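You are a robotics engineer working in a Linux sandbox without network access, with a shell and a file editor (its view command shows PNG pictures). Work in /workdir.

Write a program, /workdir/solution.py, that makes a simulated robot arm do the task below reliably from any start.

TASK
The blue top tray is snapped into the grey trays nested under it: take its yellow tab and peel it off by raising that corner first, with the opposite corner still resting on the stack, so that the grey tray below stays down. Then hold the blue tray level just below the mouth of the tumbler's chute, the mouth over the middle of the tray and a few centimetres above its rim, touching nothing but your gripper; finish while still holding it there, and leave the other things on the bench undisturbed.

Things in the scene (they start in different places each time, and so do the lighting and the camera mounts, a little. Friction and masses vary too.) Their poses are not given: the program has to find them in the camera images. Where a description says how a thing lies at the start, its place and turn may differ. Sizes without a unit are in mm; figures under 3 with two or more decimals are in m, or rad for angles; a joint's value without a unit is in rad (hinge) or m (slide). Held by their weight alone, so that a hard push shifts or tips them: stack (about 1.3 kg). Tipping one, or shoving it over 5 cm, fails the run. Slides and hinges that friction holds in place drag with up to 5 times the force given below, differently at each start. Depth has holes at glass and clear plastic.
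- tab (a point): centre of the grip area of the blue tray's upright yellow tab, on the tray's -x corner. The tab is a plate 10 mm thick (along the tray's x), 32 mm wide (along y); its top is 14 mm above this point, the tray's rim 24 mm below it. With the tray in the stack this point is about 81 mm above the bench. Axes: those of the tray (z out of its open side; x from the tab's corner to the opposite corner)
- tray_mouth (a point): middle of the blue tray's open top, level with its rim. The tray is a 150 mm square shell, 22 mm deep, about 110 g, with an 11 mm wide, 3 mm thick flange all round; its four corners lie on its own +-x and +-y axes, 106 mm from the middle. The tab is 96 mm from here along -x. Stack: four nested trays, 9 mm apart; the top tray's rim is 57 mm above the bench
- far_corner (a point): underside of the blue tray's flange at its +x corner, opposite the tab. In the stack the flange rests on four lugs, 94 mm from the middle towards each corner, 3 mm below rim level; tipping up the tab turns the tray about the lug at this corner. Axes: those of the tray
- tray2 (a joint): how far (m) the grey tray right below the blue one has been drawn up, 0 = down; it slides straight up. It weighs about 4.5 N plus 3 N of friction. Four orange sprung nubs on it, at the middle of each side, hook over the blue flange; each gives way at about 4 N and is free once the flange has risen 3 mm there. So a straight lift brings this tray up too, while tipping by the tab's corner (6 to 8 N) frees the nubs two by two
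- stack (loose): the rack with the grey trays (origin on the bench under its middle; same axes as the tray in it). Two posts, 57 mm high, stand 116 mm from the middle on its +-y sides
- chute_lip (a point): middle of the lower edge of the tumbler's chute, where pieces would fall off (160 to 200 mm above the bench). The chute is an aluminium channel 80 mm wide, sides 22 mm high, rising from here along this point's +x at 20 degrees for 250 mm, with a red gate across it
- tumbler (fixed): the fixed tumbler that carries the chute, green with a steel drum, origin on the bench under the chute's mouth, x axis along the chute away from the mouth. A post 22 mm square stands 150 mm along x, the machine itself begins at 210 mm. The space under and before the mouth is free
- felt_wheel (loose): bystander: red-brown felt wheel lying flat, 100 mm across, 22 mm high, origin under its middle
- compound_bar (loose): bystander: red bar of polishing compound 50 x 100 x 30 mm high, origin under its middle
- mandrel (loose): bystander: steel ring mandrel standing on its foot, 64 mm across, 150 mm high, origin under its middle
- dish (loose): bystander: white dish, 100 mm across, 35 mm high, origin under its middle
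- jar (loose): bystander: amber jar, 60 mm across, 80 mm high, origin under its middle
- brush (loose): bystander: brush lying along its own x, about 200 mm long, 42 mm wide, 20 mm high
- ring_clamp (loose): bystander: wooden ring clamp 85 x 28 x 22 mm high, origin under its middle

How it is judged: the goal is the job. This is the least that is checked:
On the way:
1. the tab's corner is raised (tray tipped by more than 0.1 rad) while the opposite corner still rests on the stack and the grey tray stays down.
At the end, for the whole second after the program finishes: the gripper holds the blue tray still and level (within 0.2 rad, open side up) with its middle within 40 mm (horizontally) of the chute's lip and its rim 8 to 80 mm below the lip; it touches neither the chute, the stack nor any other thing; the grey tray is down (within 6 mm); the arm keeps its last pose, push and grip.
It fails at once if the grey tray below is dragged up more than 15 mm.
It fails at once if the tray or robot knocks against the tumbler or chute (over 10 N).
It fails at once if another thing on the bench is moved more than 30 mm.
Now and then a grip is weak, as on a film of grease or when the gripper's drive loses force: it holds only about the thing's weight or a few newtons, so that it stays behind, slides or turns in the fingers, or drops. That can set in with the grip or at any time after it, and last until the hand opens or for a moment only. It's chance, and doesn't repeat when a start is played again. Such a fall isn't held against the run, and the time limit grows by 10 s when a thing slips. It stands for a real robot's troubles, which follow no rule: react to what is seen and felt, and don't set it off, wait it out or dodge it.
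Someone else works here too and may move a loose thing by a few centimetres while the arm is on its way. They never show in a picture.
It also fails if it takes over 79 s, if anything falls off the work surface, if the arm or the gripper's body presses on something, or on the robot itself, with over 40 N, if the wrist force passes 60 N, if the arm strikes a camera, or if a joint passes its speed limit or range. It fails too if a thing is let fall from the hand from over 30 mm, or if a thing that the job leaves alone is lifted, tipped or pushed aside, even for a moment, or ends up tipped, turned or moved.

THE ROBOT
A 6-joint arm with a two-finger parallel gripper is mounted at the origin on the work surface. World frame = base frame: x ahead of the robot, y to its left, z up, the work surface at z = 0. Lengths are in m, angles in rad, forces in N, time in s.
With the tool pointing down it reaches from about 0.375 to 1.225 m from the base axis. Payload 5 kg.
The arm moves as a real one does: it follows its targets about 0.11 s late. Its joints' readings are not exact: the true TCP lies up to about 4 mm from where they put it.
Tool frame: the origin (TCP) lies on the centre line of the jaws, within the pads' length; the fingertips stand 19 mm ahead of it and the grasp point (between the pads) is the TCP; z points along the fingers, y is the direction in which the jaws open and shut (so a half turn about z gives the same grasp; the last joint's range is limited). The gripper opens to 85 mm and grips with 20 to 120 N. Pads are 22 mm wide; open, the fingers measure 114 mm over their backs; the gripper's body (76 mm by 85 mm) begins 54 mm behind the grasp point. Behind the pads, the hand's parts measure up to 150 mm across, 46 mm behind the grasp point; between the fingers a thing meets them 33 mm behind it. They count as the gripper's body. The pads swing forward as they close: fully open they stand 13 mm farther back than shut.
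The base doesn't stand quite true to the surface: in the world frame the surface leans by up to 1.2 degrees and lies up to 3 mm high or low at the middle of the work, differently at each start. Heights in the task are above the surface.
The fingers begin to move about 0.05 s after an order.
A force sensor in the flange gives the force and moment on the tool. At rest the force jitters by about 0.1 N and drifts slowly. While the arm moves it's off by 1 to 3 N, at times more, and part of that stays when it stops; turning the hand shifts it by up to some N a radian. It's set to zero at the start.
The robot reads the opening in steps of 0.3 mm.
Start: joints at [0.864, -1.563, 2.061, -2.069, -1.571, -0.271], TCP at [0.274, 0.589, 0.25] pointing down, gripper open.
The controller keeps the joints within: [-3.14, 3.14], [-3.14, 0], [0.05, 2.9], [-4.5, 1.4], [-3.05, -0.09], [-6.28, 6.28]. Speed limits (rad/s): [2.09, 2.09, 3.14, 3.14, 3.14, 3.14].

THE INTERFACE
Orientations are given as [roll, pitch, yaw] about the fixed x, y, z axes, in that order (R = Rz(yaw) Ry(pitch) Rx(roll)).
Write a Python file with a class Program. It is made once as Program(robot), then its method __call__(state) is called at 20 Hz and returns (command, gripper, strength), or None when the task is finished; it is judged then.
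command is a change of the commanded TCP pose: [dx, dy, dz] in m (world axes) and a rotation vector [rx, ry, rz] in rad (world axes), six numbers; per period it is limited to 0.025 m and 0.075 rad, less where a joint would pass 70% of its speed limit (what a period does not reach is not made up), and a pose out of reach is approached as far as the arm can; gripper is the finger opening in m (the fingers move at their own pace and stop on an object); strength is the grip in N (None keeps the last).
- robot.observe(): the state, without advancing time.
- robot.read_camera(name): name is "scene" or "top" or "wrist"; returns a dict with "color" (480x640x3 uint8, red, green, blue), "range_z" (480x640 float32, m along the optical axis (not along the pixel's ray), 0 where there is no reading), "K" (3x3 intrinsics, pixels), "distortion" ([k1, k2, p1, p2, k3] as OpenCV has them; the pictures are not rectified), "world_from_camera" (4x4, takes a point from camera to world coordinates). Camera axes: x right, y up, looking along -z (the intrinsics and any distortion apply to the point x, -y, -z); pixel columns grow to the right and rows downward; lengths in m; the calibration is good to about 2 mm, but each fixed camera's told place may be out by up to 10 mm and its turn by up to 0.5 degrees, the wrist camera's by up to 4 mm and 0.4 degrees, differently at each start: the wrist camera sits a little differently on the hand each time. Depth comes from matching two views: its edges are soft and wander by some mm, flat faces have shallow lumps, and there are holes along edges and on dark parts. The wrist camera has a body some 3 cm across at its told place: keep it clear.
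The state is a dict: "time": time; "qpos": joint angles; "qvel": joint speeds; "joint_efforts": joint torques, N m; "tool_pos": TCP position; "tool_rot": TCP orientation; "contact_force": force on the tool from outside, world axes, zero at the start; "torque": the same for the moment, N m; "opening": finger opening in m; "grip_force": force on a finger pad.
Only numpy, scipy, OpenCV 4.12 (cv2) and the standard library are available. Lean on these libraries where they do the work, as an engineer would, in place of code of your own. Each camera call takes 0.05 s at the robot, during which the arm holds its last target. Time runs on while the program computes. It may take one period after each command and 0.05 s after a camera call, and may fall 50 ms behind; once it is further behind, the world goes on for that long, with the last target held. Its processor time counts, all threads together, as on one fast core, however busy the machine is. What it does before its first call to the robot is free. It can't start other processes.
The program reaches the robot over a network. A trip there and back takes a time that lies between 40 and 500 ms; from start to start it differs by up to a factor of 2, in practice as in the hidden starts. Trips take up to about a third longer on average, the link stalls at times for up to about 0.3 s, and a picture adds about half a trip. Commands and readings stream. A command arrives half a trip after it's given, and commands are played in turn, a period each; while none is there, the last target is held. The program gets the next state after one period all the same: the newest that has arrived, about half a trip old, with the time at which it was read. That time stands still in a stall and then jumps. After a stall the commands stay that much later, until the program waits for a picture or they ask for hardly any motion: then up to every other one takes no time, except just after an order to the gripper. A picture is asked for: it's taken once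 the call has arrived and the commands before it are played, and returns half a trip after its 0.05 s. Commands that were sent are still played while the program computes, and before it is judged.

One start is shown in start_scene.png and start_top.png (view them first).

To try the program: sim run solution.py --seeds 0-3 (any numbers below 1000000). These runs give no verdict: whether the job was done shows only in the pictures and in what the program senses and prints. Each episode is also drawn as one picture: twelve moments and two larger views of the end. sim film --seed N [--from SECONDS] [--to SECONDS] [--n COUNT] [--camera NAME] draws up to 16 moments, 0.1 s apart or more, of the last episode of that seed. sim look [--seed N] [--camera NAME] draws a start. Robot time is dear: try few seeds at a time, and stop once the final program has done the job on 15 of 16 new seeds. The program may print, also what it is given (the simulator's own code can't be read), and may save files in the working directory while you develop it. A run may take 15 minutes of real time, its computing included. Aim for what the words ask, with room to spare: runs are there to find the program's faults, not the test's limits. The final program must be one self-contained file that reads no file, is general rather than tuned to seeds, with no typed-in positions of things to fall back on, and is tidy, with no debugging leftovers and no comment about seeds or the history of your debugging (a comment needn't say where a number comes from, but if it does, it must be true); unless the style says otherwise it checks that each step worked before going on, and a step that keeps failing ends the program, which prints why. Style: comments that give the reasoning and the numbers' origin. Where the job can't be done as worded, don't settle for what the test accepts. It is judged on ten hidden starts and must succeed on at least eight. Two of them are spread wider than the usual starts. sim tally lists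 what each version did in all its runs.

View /workdir/start_scene.png

View /workdir/start_top.png

```bash
cd /workdir; ls -la; sim --help; sim run --help; sim film --help; sim look --help; nproc; python3 -c "import matplotlib; print(matplotlib.__version__)"
```

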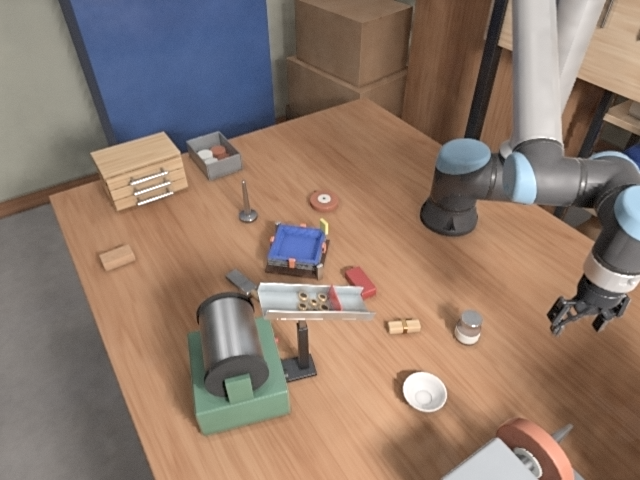

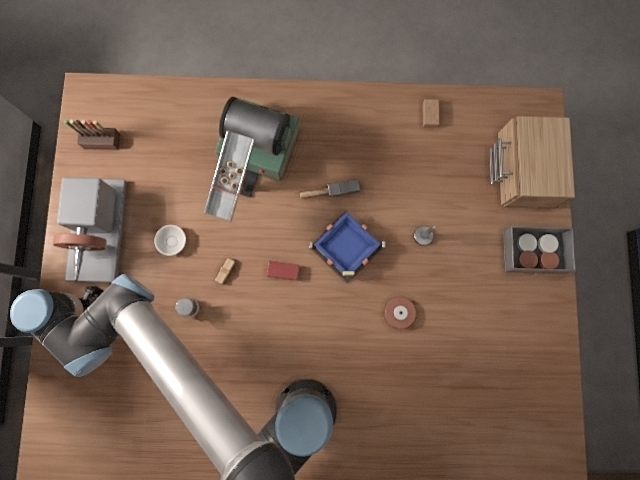

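```text
total 796
drwxr-xr-x  3 agent agent   4096 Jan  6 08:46 .
drwxr-xr-x 23 root  root    4096 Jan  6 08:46 ..
drwxr-xr-x  2 agent agent   4096 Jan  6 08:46 pics
-rw-r--r--  1 agent agent 402159 Jan  1  1970 start_scene.png
-rw-r--r--  1 agent agent 394068 Jan  1  1970 start_top.png
usage: sim [-h] {run,look,film,tally} ...

positional arguments:
  {run,look,film,tally}

options:
  -h, --help            show this help message and exit
usage: sim run [-h] [--seeds SEEDS] [--film] program

positional arguments:
  program

options:
  -h, --help     show this help message and exit
  --seeds SEEDS
  --film
usage: sim film [-h] [--seed SEED] [--from START] [--to STOP] [--n N]
                [--camera CAMERA]

options:
  -h, --help       show this help message and exit
  --seed SEED
  --from START
  --to STOP
  --n N
  --camera CAMERA
usage: sim look [-h] [--seed SEED] [--camera CAMERA]

options:
  -h, --help       show this help message and exit
  --seed SEED
  --camera CAMERA
4
Traceback (most recent call last):
  File "<string>", line 1, in <module>
    import matplotlib; print(matplotlib.__version__)
    ^^^^^^^^^^^^^^^^^
ModuleNotFoundError: No module named 'matplotlib'
```

```bash
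cd /workdir; mkdir -p data; cat > grab.py <<'E'
import numpy as np, pickle, time, os
class Program:
    def __init__(s, robot):
        s.r=robot
    def __call__(s, st):
        d={'state':st}
        for n in ('top','scene','wrist'):
            d[n]=s.r.read_camera(n)
            print(n, s.r.observe()['time'])
        print(st)
        k=len(os.listdir('data'))
        pickle.dump(d,open('data/g_%d.pkl'%time.time_ns(),'wb'))
        for n in ('top','scene','wrist'):
            print(n,d[n]['K'],d[n]['distortion'],d[n]['world_from_camera'])
        return None
E
time sim run grab.py --seeds 0-7 | head -90; ls data pics; sim tally
```

```text
seed 0: ran (2.62 s)
  peaks (forces smoothed over 0.04 s; joint_speed as a share of its limit): {'wrist_N': 0.04, 'joint_speed': 0.0}
  printed:
    top 0.2667
    scene 0.7167
    wrist 1.1667
    {'time': 0.0, 'qpos': array([ 0.86399446, -1.56330284,  2.06121068, -2.06879794, -1.57080049,
           -0.27101436]), 'qvel': array([ 0.00034829, -0.00032613, -0.00108059,  0.00028064, -0.00179512,
            0.00017516]), 'joint_efforts': array([-5.37533954e-02, -4.27512209e+01, -4.12778002e+01, -4.11739414e+00,
           -2.37888346e-02,  2.20294472e-03]), 'tool_pos': array([0.27439985, 0.58925349, 0.25034104]), 'tool_rot': array([ 3.14156354e+00, -8.92407917e-05,  1.13500882e+00]), 'contact_force': array([0., 0., 0.]), 'torque': array([-3.11766288e-05, -4.38665128e-04,  2.65353098e-04]), 'grip_force': 0.0, 'opening': 0.085408}
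    top [[516.14302991   0.         317.75724623]
     [  0.         516.14302991 235.94162625]
     [  0.           0.           1.        ]] [-0.00828412  0.          0.          0.          0.        ] [[-0.01015391  0.98564894 -0.16850242  0.25482662]
     [-0.99989168 -0.01180371 -0.00879217 -0.02901721]
     [-0.01065495  0.16839489  0.98566203  1.67998785]
     [ 0.          0.          0.          1.        ]]
    scene [[476.89906576   0.         320.54157717]
     [  0.         476.89906576 240.09517402]
     [  0.           0.           1.        ]] [-0.00606713  0.          0.          0.          0.        ] [[-0.8540526  -0.35564741  0.37961702  1.00552114]
     [ 0.51990284 -0.60769405  0.60034072  0.80634285]
     [ 0.01718138  0.71008652  0.70390478  1.07262645]
     [ 0.          0.          0.          1.        ]]
    wrist [[427.07997657   0.         311.51843467]
     [  0.         427.07997657 238.03371637]
     [  0.           0.           1.        ]] [-0.0590707  0.         0.         0.         0.       ] [[ 9.06861842e-01  3.99773264e-01  1.33352679e-01  3.17150902e-01]
     [-4.21428043e-01  8.60312171e-01  2.86812434e-01  6.59293586e-01]
     [-6.49900596e-05 -3.16297811e-01  9.48659945e-01  3.73893700e-01]
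     [ 0.00000000e+00  0.00000000e+00  0.00000000e+00  1.00000000e+00]]
seed 1: ran (2.19 s)
  peaks (forces smoothed over 0.04 s; joint_speed as a share of its limit): {'wrist_N': 0.03, 'joint_speed': 0.0}
  printed:
    top 0.2083
    scene 0.4917
    wrist 0.8167
    {'time': 0.0, 'qpos': array([ 0.86400123, -1.56329678,  2.06120102, -2.06880458, -1.57079861,
           -0.27099671]), 'qvel': array([-0.00037227,  0.00013702, -0.00037061,  0.00021844,  0.00074896,
            0.00089436]), 'joint_efforts': array([-9.07182425e-01, -4.12780741e+01, -4.17132990e+01, -4.15599846e+00,
           -2.68407438e-02,  5.08822676e-03]), 'tool_pos': array([0.27440033, 0.58926136, 0.25034405]), 'tool_rot': array([ 3.14156261e+00, -9.96071274e-05,  1.13499795e+00]), 'contact_force': array([0., 0., 0.]), 'torque': array([0.00508438, 0.00338939, 0.00191585]), 'grip_force': 0.0, 'opening': 0.085408}
    top [[516.14302991   0.         317.75724623]
     [  0.         516.14302991 235.94162625]
     [  0.           0.           1.        ]] [-0.00828412  0.          0.          0.          0.        ] [[-0.01987084  0.9871147  -0.1587757   0.259912  ]
     [-0.99978054 -0.020672   -0.00339569  0.00362795]
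     [-0.00663415  0.15867338  0.98730884  1.6995373 ]
     [ 0.          0.          0.          1.        ]]
    scene [[476.89906576   0.         320.54157717]
     [  0.         476.89906576 240.09517402]
     [  0.           0.           1.        ]] [-0.00606713  0.          0.          0.          0.        ] [[-0.8456422  -0.35515772  0.39843727  1.02645123]
     [ 0.53339549 -0.58952662  0.60658685  0.79909792]
     [ 0.01945537  0.72548009  0.68796812  1.00941419]
     [ 0.          0.          0.          1.        ]]
    wrist [[427.07997657   0.         311.51843467]
     [  0.         427.07997657 238.03371637]
     [  0.           0.           1.        ]] [-0.0590707  0.         0.         0.         0.       ] [[ 9.06861808e-01  3.99773356e-01  1.33352631e-01  3.17150752e-01]
     [-4.21428115e-01  8.60312122e-01  2.86812476e-01  6.59293533e-01]
     [-6.48988376e-05 -3.16297829e-01  9.48659939e-01  3.73891651e-01]
     [ 0.00000000e+00  0.00000000e+00  0.00000000e+00  1.00000000e+00]]
seed 2: ran (2.47 s)
  peaks (forces smoothed over 0.04 s; joint_speed as a share of its limit): {'wrist_N': 0.03, 'joint_speed': 0.0}
  printed:
    top 0.2833
    scene 0.6667
    wrist 1.0417
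    {'time': 0.0, 'qpos': array([ 0.86401025, -1.56329649,  2.06120544, -2.06879854, -1.57080587,
           -0.27099128]), 'qvel': array([-0.0002358 , -0.00036294,  0.00024441,  0.00052989, -0.00048038,
           -0.00016855]), 'joint_efforts': array([ 1.42176260e-01, -4.31078957e+01, -4.11707199e+01, -4.10747737e+00,
           -2.13279157e-02, -3.85961747e-03]), 'tool_pos': array([0.2743939 , 0.5892595 , 0.25034039]), 'tool_rot': array([ 3.14155850e+00, -8.72981628e-05,  1.13500154e+00]), 'contact_force': array([0., 0., 0.]), 'torque': array([-7.80509750e-05,  7.38649081e-04,  5.57010436e-04]), 'grip_force': 0.0, 'opening': 0.085408}
    top [[516.14302991   0.         317.75724623]
     [  0.         516.14302991 235.94162625]
     [  0.           0.           1.        ]] [-0.00828412  0.          0.          0.          0.        ] [[ 0.01373873  0.98392294 -0.17806431  0.24072924]
     [-0.9998879   0.01457915  0.00341211 -0.00684177]
     [ 0.00595328  0.17799747  0.98401294  1.70364763]
     [ 0.          0.          0.          1.        ]]
    scene [[476.89906576   0.         320.54157717]
     [  0.         476.89906576 240.09517402]
     [  0.           0.           1.        ]] [-0.00606713  0.          0.          0.          0.        ] [[-0.84600409 -0.38023834  0.37375912  1.01947097]
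     [ 0.53302552 -0.58648712  0.60984969  0.8130533 ]
     [-0.01268333  0.71515849  0.69884725  1.05547624]
     [ 0.          0.          0.          1.        ]]
    wrist [[427.07997657   0.         311.51843467]
     [  0.         427.07997657 238.03371637]
     [  0.           0.           1.        ]] [-0.0590707  0.         0.         0.         0.       ] [[ 9.06861755e-01  3.99773425e-01  1.33352785e-01  3.17150724e-01]
     [-4.21428229e-01  8.60312080e-01  2.86812433e-01  6.59296203e-01]
     [-6.50233699e-05 -3.16297855e-01  9.48659930e-01  3.73888471e-01]
     [ 0.00000000e+00  0.00000000e+00  0.00000000e+00  1.00000000e+00]]
seed 3: ran (2.22 s)
  peaks (forces smoothed over 0.04 s; joint_speed as a share of its limit): {'wrist_N': 0.03, 'joint_speed': 0.0}
  printed:
    top 0.2167
    scene 0.55
    wrist 0.8417
data:
g_1799225389132489528.pkl
g_1799225389365281141.pkl
g_1799225389379886048.pkl
g_1799225389931377531.pkl
g_1799225398322163883.pkl
g_1799225399628320865.pkl
g_1799225399677297638.pkl
g_1799225401290177536.pkl

pics:
version 1, grab.py: 7 runs, on seeds 0-6; peak wrist force 0 N, highest fall 0 mm, largest shift of a thing to be left alone 0 mm
The program as it stands hasn't run.

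real	0m25.823s
user	0m0.046s
sys	0m0.007s
```

```bash
cd /workdir; cat > v.py <<'E'
import pickle,glob,cv2,numpy as np
fs=sorted(glob.glob('data/g_*'))
D=[pickle.load(open(f,'rb')) for f in fs]
for cam in ('top','scene'):
    im=[d[cam]['color'][:,:,::-1] for d in D]
    cv2.imwrite('pics/all_%s.png'%cam,np.vstack([np.hstack(im[i:i+3]) for i in (0,3)]+[np.hstack(im[6:8]+[D[0]['wrist']['color'][:,:,::-1]])]))
def cloud(c):
    h,w=c['range_z'].shape
    uv=np.stack(np.meshgrid(np.arange(w),np.arange(h)),-1).reshape(-1,1,2).astype(np.float32)
    n=cv2.undistortPoints(uv,c['K'],np.array(c['distortion'])).reshape(h,w,2)
    z=c['range_z'];p=np.dstack([n[...,0]*z,-n[...,1]*z,-z]);T=c['world_from_camera']
    return p@T[:3,:3].T+T[:3,3]
o=[]
for cam in ('top','scene'):
    c=D[0][cam];P=cloud(c);im=cv2.applyColorMap(np.clip((P[...,2]+.02)/.3*255,0,255).astype(np.uint8),cv2.COLORMAP_TURBO);im[c['range_z']==0]=0
    o.append(np.hstack([c['color'][:,:,::-1],im]))
cv2.imwrite('pics/d.png',cv2.resize(np.vstack(o),None,fx=1.5,fy=1.5))
E
python3 v.py
```

View /workdir/pics/all_top.png

View /workdir/pics/d.png

View /workdir/pics/all_scene.png

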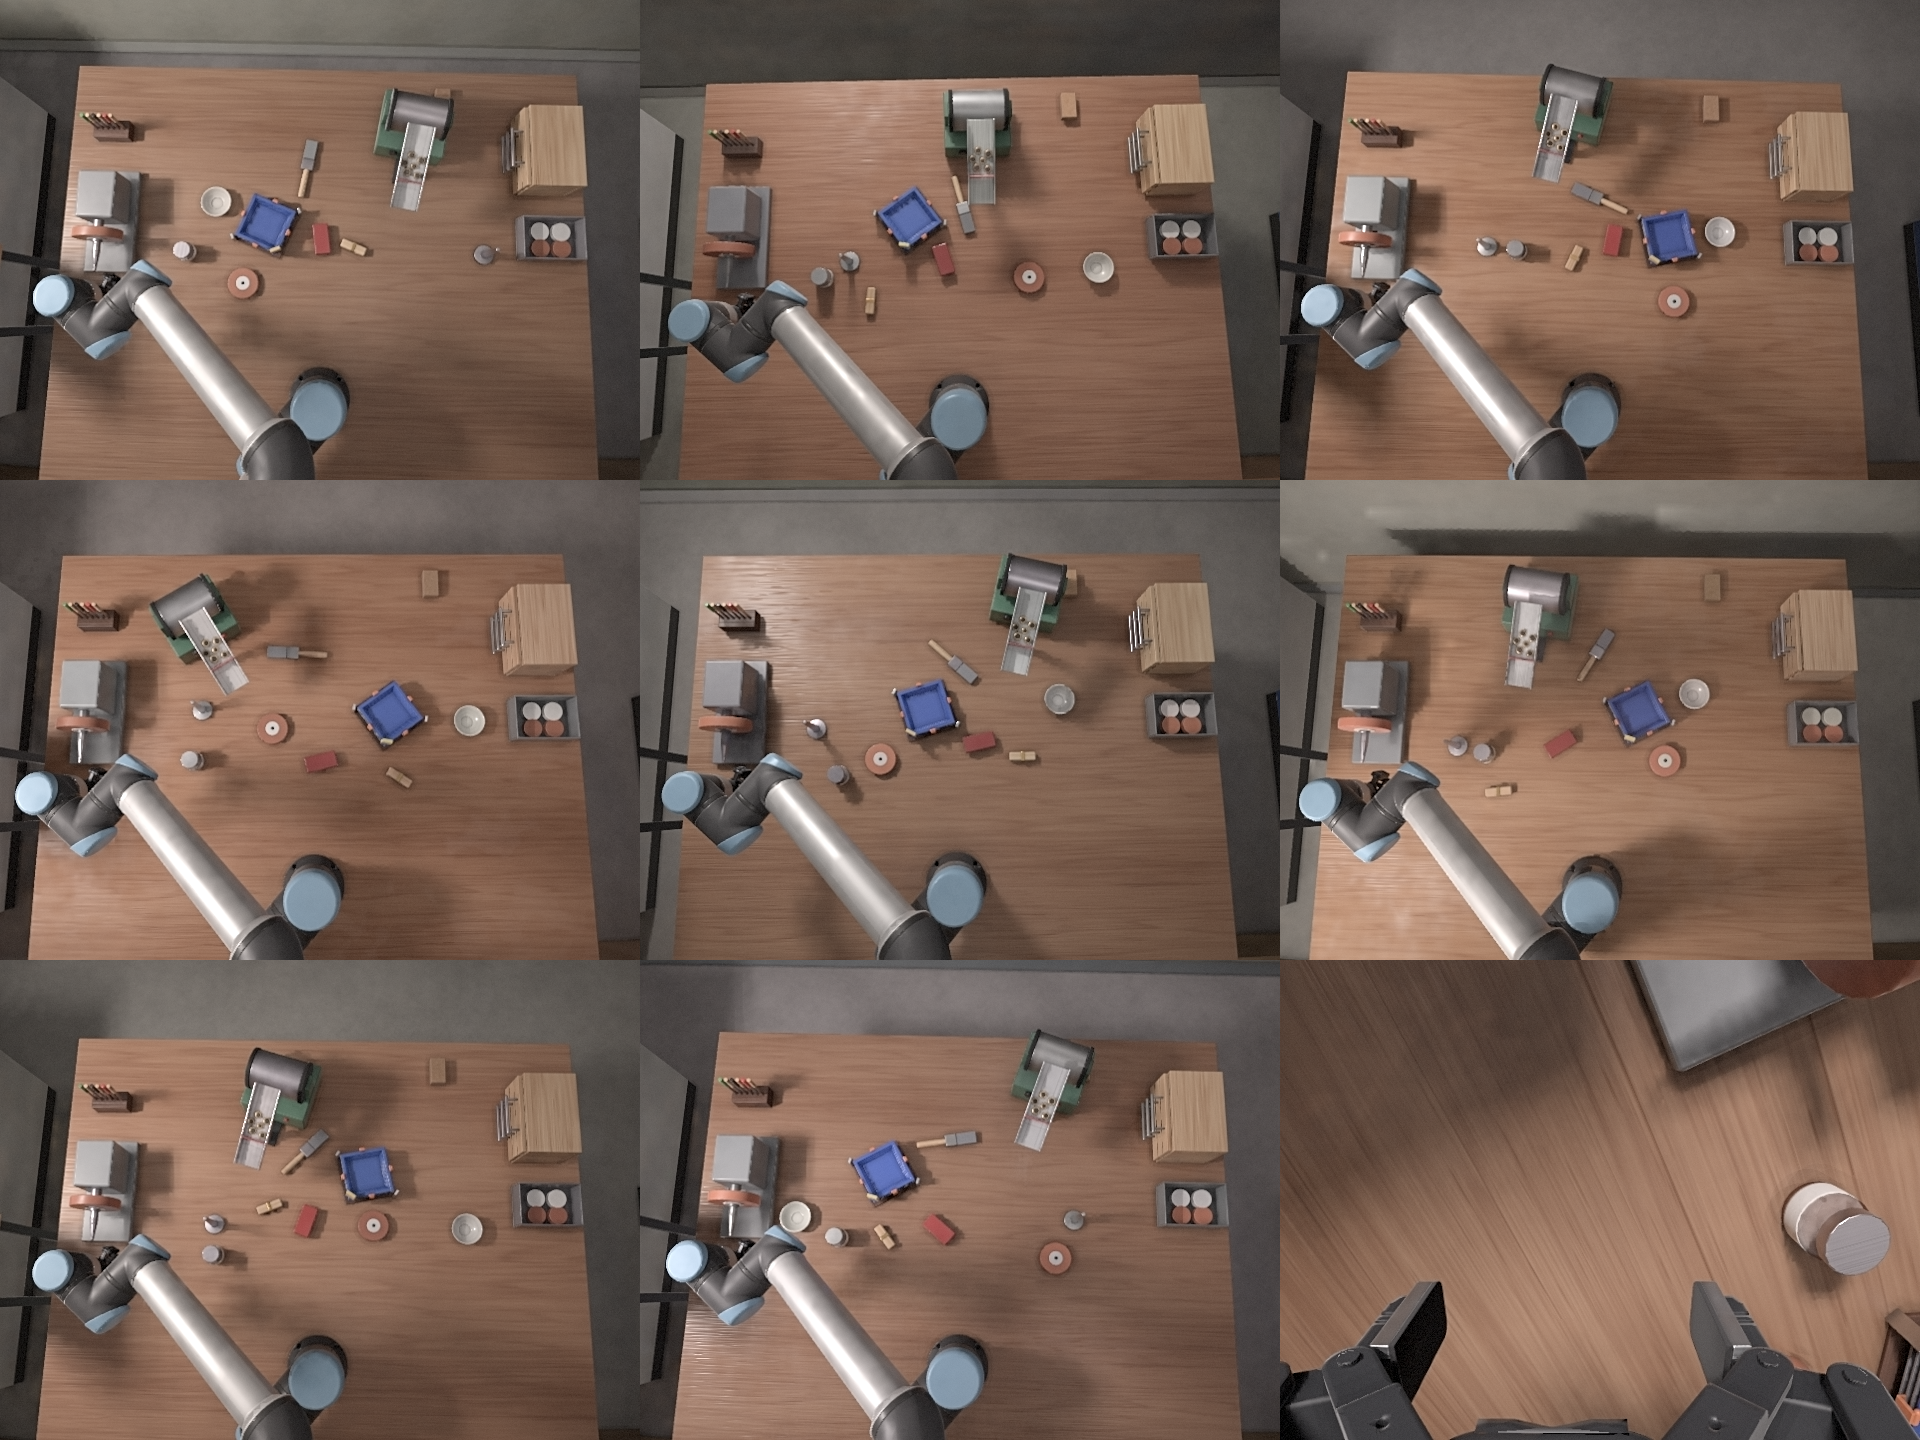

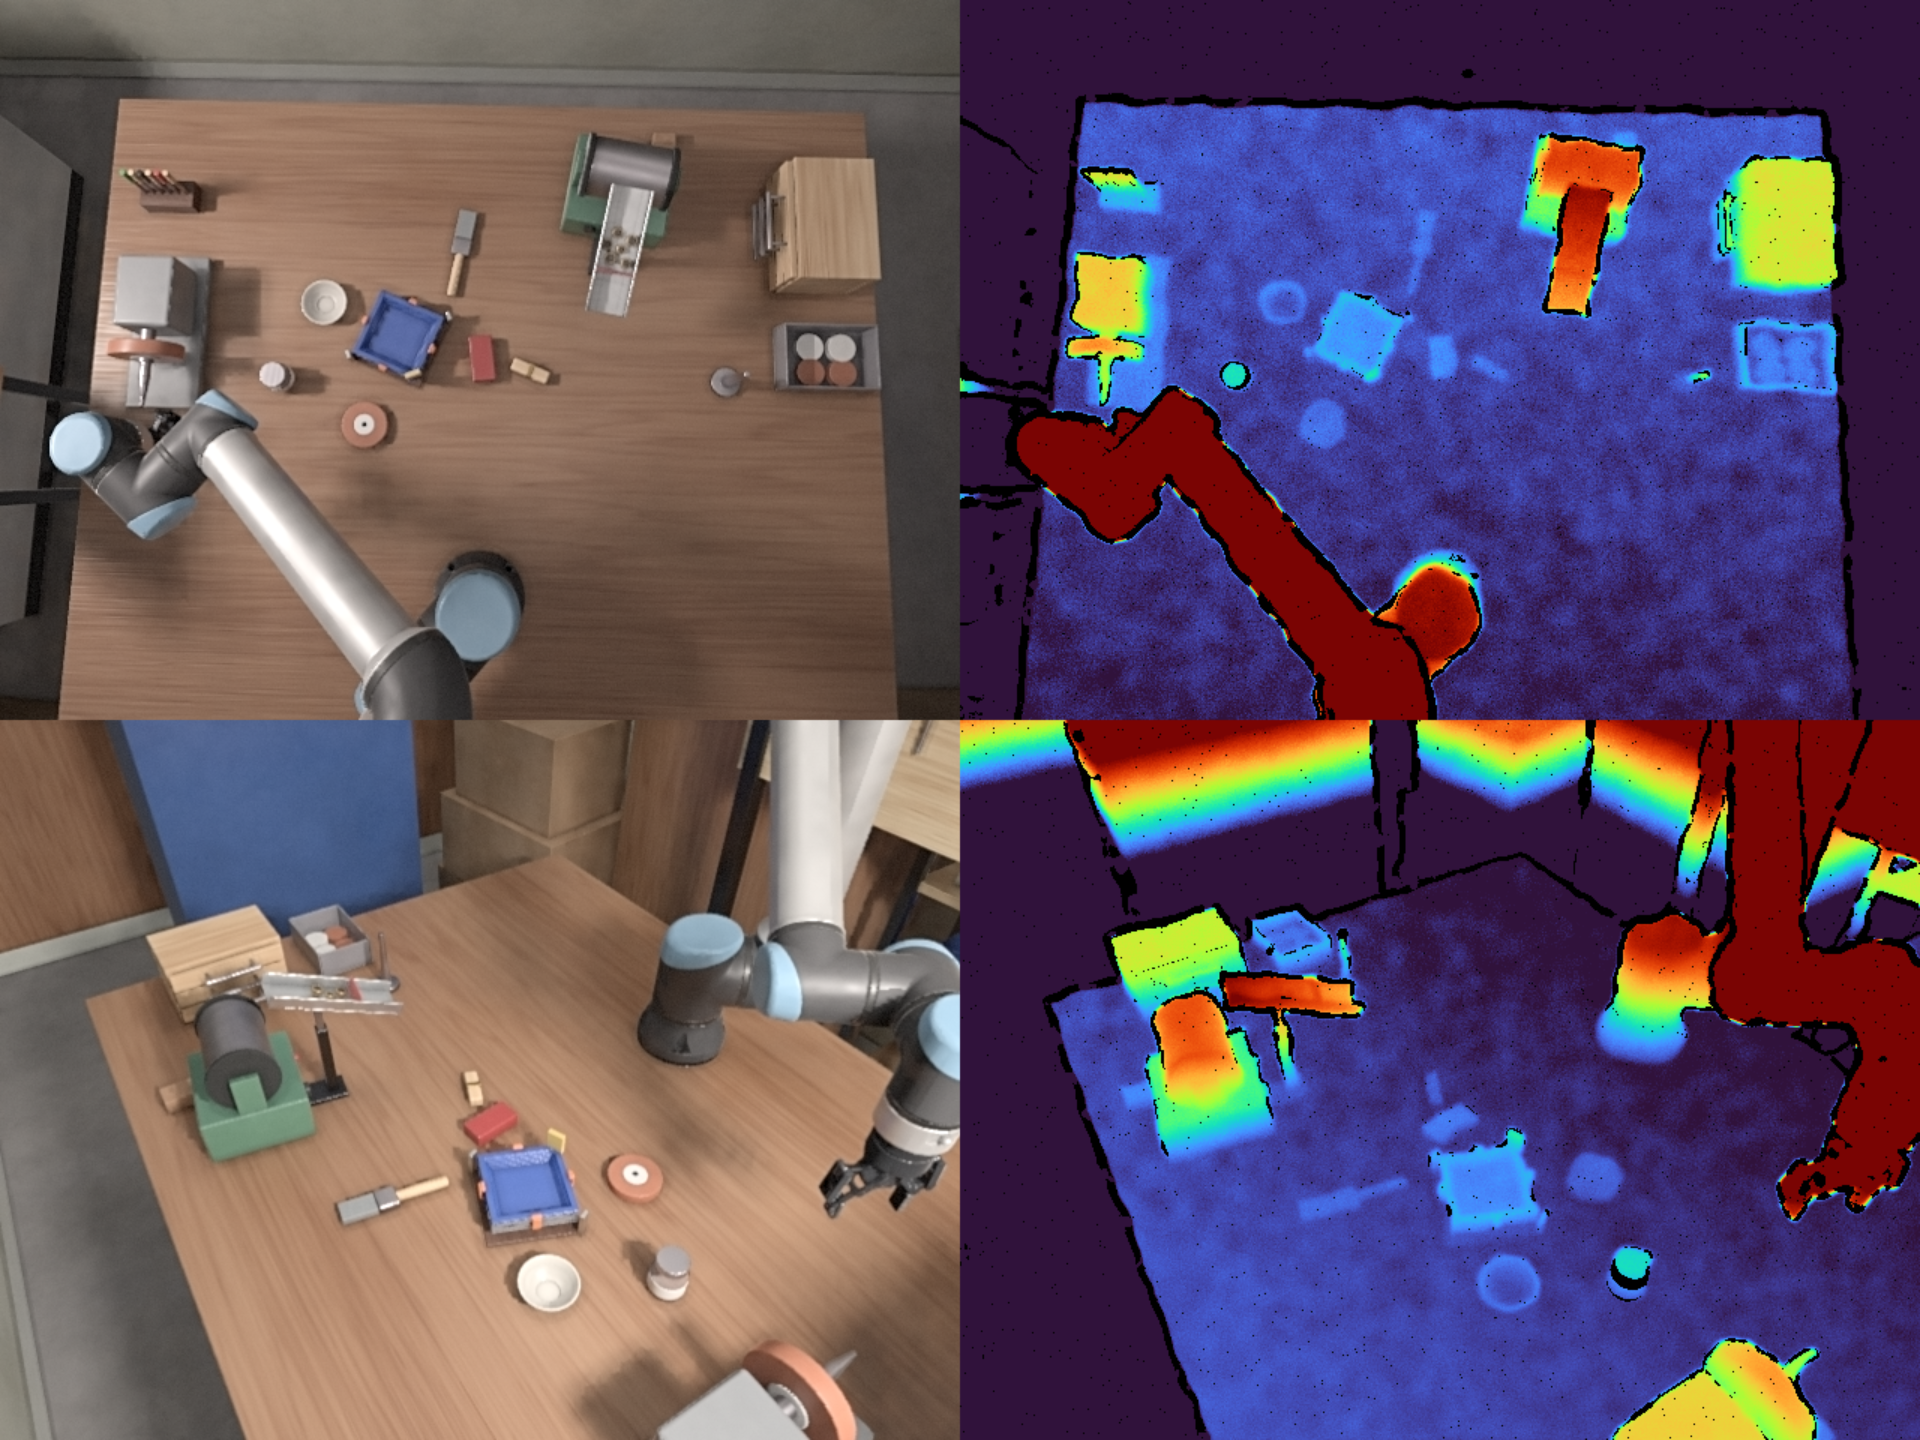

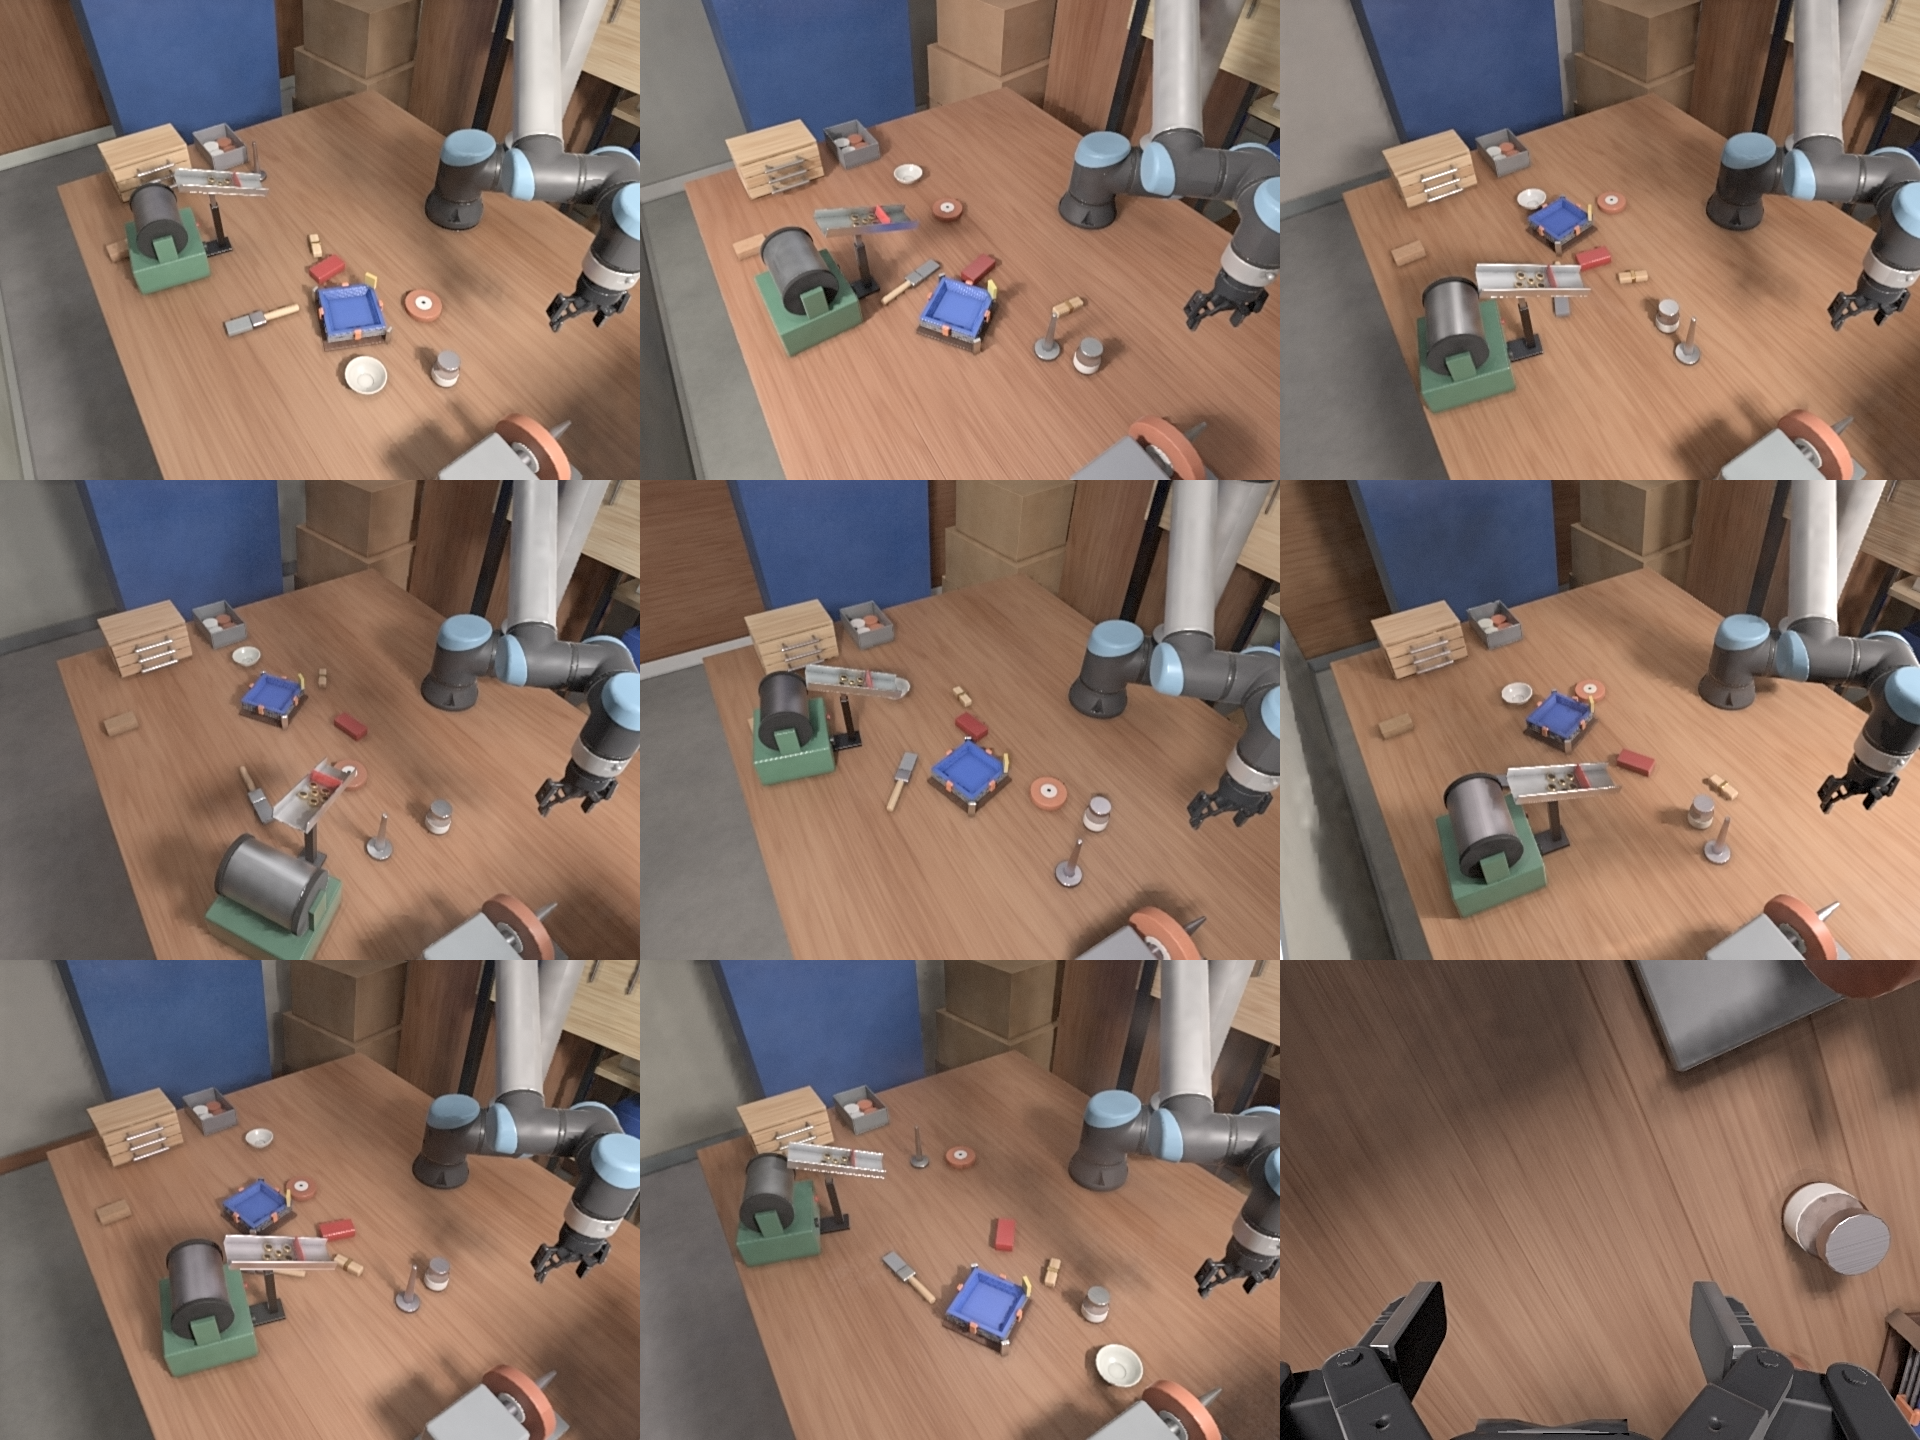

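```bash
cd /workdir; cat > c.py <<'E'
import numpy as np, cv2
from scipy.spatial.transform import Rotation as Rot
def cloud(c):
    h,w=c['range_z'].shape
    uv=np.stack(np.meshgrid(np.arange(w),np.arange(h)),-1).reshape(-1,1,2).astype(np.float32)
    n=cv2.undistortPoints(uv,c['K'],np.array(c['distortion'])).reshape(h,w,2)
    z=c['range_z'];p=np.dstack([n[...,0]*z,-n[...,1]*z,-z]);T=c['world_from_camera']
    P=p@T[:3,:3].T+T[:3,3];P[z==0]=np.nan
    return P
def plane(P):
    p=P[::4,::4].reshape(-1,3);p=p[(abs(p[:,2])<.04)&(p[:,0]>.25)&(p[:,0]<1.)&(abs(p[:,1])<.55)]
    A=np.c_[p[:,:2],np.ones(len(p))];k=np.ones(len(p),bool)
    for t in (.015,.008,.006,.006):
        c=np.linalg.lstsq(A[k],p[k,2],rcond=None)[0];k=abs(A@c-p[:,2])<t
    return c
def coarse(c):
    P=cloud(c);pl=plane(P);H=P[...,2]-P[...,0]*pl[0]-P[...,1]*pl[1]-pl[2]
    hsv=cv2.cvtColor(c['color'],cv2.COLOR_RGB2HSV);h,s,v=[hsv[...,i].astype(int) for i in range(3)]
    b=(h>105)&(h<130)&(s>90)&(H<.1)&(H>0)
    n,l,st,_=cv2.connectedComponentsWithStats(b.astype(np.uint8));b=l==1+np.argmax(st[1:,4])
    ctr=np.median(P[b],0)
    y=(h>17)&(h<35)&(s>60)&(H>.04)&(np.linalg.norm(P[...,:2]-ctr[:2],axis=2)<.125)
    tab=np.median(P[y],0)
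    g=(h>50)&(h<90)&(s>60)&(H>.03)&(H<.2)
    gc=np.median(P[g],0)
    hi=(H>.15)&(H<.33)&(np.linalg.norm(P[...,:2]-gc[:2],axis=2)<.4)
    n,l,st,_=cv2.connectedComponentsWithStats(hi.astype(np.uint8));hi=l==1+np.argmax(st[1:,4])
    p=P[hi];d=np.linalg.norm(p[:,:2]-gc[:2],axis=1);lip=np.median(p[d>np.percentile(d,99.5)-.02],0)
    return pl,ctr,tab,y.sum(),gc,lip
if __name__=='__main__':
    import pickle,glob
    np.set_printoptions(precision=3,suppress=True)
    for f in sorted(glob.glob('data/g_*')):
        d=pickle.load(open(f,'rb'));print(*coarse(d['top']),plane(cloud(d['scene'])))
E
python3 c.py
(sed '/^if __name__/,$d' c.py; cat <<'E'
import pickle,time
class Program:
    def __init__(s,r): s.r=r;s.g=s.run();s.p=None;s.o=.085
    def __call__(s,st):
        s.st=st
        if s.p is None: s.p=st['tool_pos'].copy();s.R=Rot.from_euler('xyz',st['tool_rot'])
        return next(s.g,None)
    def mv(s,p,yaw,v=.3):
        R=Rot.from_euler('xyz',[np.pi,0,yaw]);dp=np.array(p)-s.p;dr=(R*s.R.inv()).as_rotvec()
        n=int(max(np.linalg.norm(dp)/v,np.linalg.norm(dr)/.9,.3)*1.57*20)+1
        for w in np.diff(.5-.5*np.cos(np.linspace(0,np.pi,n+1))): yield np.r_[dp*w,dr*w],s.o,None
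        s.p=np.array(p);s.R=R
        for i in range(8): yield np.zeros(6),s.o,None
    def run(s):
        D={}
        def snap(k):
            D[k]=s.r.read_camera('wrist');D[k]['st']=s.r.observe();print(k,D[k]['st']['time'],D[k]['st']['tool_pos']-s.p)
        D['top']=s.r.read_camera('top');D['scene']=s.r.read_camera('scene');snap('w0')
        pl,ctr,tab,_,gc,lip=coarse(D['top'])
        u=(gc-lip)[:2];u/=np.linalg.norm(u);a=np.arctan2(u[1],u[0])
        yield from s.mv([*s.p[:2],.36],1.135)
        yield from s.mv([*(lip[:2]-.03*u),lip[2]+.17],a+np.pi/2);snap('lip1')
        yield from s.mv([*(lip[:2]-.11*u),lip[2]+.12],a+np.pi/2);snap('lip2')
        u=(ctr-tab)[:2];u/=np.linalg.norm(u);a=np.arctan2(u[1],u[0])
        yield from s.mv([*(ctr[:2]-.05*u),.3],a+np.pi/2);snap('t1')
        yield from s.mv([*(ctr[:2]-.096*u),.2],a+np.pi/2);snap('t2')
        yield from s.mv([*(ctr[:2]-.096*u),.135],a+np.pi/2);snap('t3')
        s.o=.04
        yield from s.mv([*(ctr[:2]-.096*u),.135],a+np.pi/2);snap('t4')
        pickle.dump(D,open('data/w_%d.pkl'%time.time_ns(),'wb'))
E
) > look.py; sim run look.py --seeds 0-3
```

```text
seed 0: ran (15.84 s, 0.07 s of it while the program computed)
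  peaks (forces smoothed over 0.04 s; joint_speed as a share of its limit): {'wrist_N': 2.02, 'joint_speed': 0.3}
  printed:
    w0 1.1667 [2.20625169e-06 2.79563149e-06 3.08808277e-06]
    lip1 5.625 [1.19801234e-06 8.41077057e-06 1.16886431e-05]
    lip2 6.9833 [2.69566978e-06 3.02329683e-06 1.07533203e-05]
    t1 10.2583 [6.55249947e-07 6.76828580e-06 9.08617546e-07]
    t2 11.7083 [-1.10655138e-06  1.51608318e-05 -3.19547530e-06]
    t3 13.0583 [3.84488486e-07 8.56471133e-06 6.19823539e-06]
    t4 14.4167 [4.31897288e-06 6.05490111e-06 7.19235769e-06]
seed 1: ran (14.57 s, 0.09 s of it while the program computed)
  peaks (forces smoothed over 0.04 s; joint_speed as a share of its limit): {'wrist_N': 2.02, 'joint_speed': 0.29}
  printed:
    w0 0.8167 [ 1.94141350e-06 -4.01529304e-06  2.02069471e-06]
    lip1 6.3917 [2.46710640e-06 2.12297332e-07 2.92293859e-06]
    lip2 7.6167 [ 1.26403269e-06 -6.15974136e-07  2.15864102e-06]
    t1 9.4333 [1.10572596e-06 1.08693773e-06 1.04848712e-06]
    t2 10.7333 [-1.14978404e-06 -3.23823806e-06 -5.00416756e-07]
    t3 11.95 [-3.91323010e-06  3.52531564e-06 -7.64179927e-06]
    t4 13.1667 [-2.05300932e-06 -4.50538278e-06 -2.35296276e-06]
seed 2: ran (15.97 s, 0.06 s of it while the program computed)
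  peaks (forces smoothed over 0.04 s; joint_speed as a share of its limit): {'wrist_N': 1.94, 'joint_speed': 0.26}
  printed:
    w0 1.0417 [4.48864356e-06 6.61450457e-07 1.89164615e-06]
    lip1 6.0083 [8.57355737e-06 4.67440673e-06 1.63515853e-06]
    lip2 7.2833 [ 7.66811332e-06 -4.14525858e-06  8.65590166e-06]
    t1 10.525 [ 1.26074849e-05 -7.54337952e-06  1.08154668e-05]
    t2 11.9583 [ 5.12975225e-06  4.41345532e-06 -4.54204434e-06]
    t3 13.2333 [ 6.59098143e-06 -6.88989242e-07  3.74519207e-06]
    t4 14.5667 [7.60271012e-06 2.59669358e-07 6.69248297e-06]
seed 3: stopped at 0.92 s: the program stopped with an error, or used up its computing time (0.92 s)
  peaks (forces smoothed over 0.04 s; joint_speed as a share of its limit): {'wrist_N': 0.03, 'joint_speed': 0.0}
  printed:
    numpy/_core/fromnumeric.py:3860: RuntimeWarning: Mean of empty slice.
      return _methods._mean(a, axis=axis, dtype=dtype,
    numpy/_core/_methods.py:136: RuntimeWarning: invalid value encountered in divide
      ret = um.true_divide(
    Traceback (most recent call last):
      File "/workdir/look.py", line 36, in __call__
        return next(s.g,None)
      File "/workdir/look.py", line 48, in run
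        pl,ctr,tab,_,gc,lip=coarse(D['top'])
                            ~~~~~~^^^^^^^^^^
      File "/workdir/look.py", line 27, in coarse
        n,l,st,_=cv2.connectedComponentsWithStats(hi.astype(np.uint8));hi=l==1+np.argmax(st[1:,4])
                                                                               ~~~~~~~~~^^^^^^^^^^
    ValueError: attempt to get argmax of an empty sequence
    w0 0.8417 [ 4.88380829e-06 -2.39075535e-06 -4.26183814e-06]
seed 0 drawn, picture: /workdir/pics/film_12_0.png
seed 1 drawn, picture: /workdir/pics/film_12_1.png
seed 2 drawn, picture: /workdir/pics/film_12_2.png
4 run
numpy/_core/fromnumeric.py:3860: RuntimeWarning: Mean of empty slice.
  return _methods._mean(a, axis=axis, dtype=dtype,
numpy/_core/_methods.py:136: RuntimeWarning: invalid value encountered in divide
  ret = um.true_divide(
Traceback (most recent call last):
  File "/workdir/c.py", line 34, in <module>
    d=pickle.load(open(f,'rb'));print(*coarse(d['top']),plane(cloud(d['scene'])))
                                       ~~~~~~^^^^^^^^^^
  File "/workdir/c.py", line 27, in coarse
    n,l,st,_=cv2.connectedComponentsWithStats(hi.astype(np.uint8));hi=l==1+np.argmax(st[1:,4])
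                                                                           ~~~~~~~~~^^^^^^^^^^
ValueError: attempt to get argmax of an empty sequence
```

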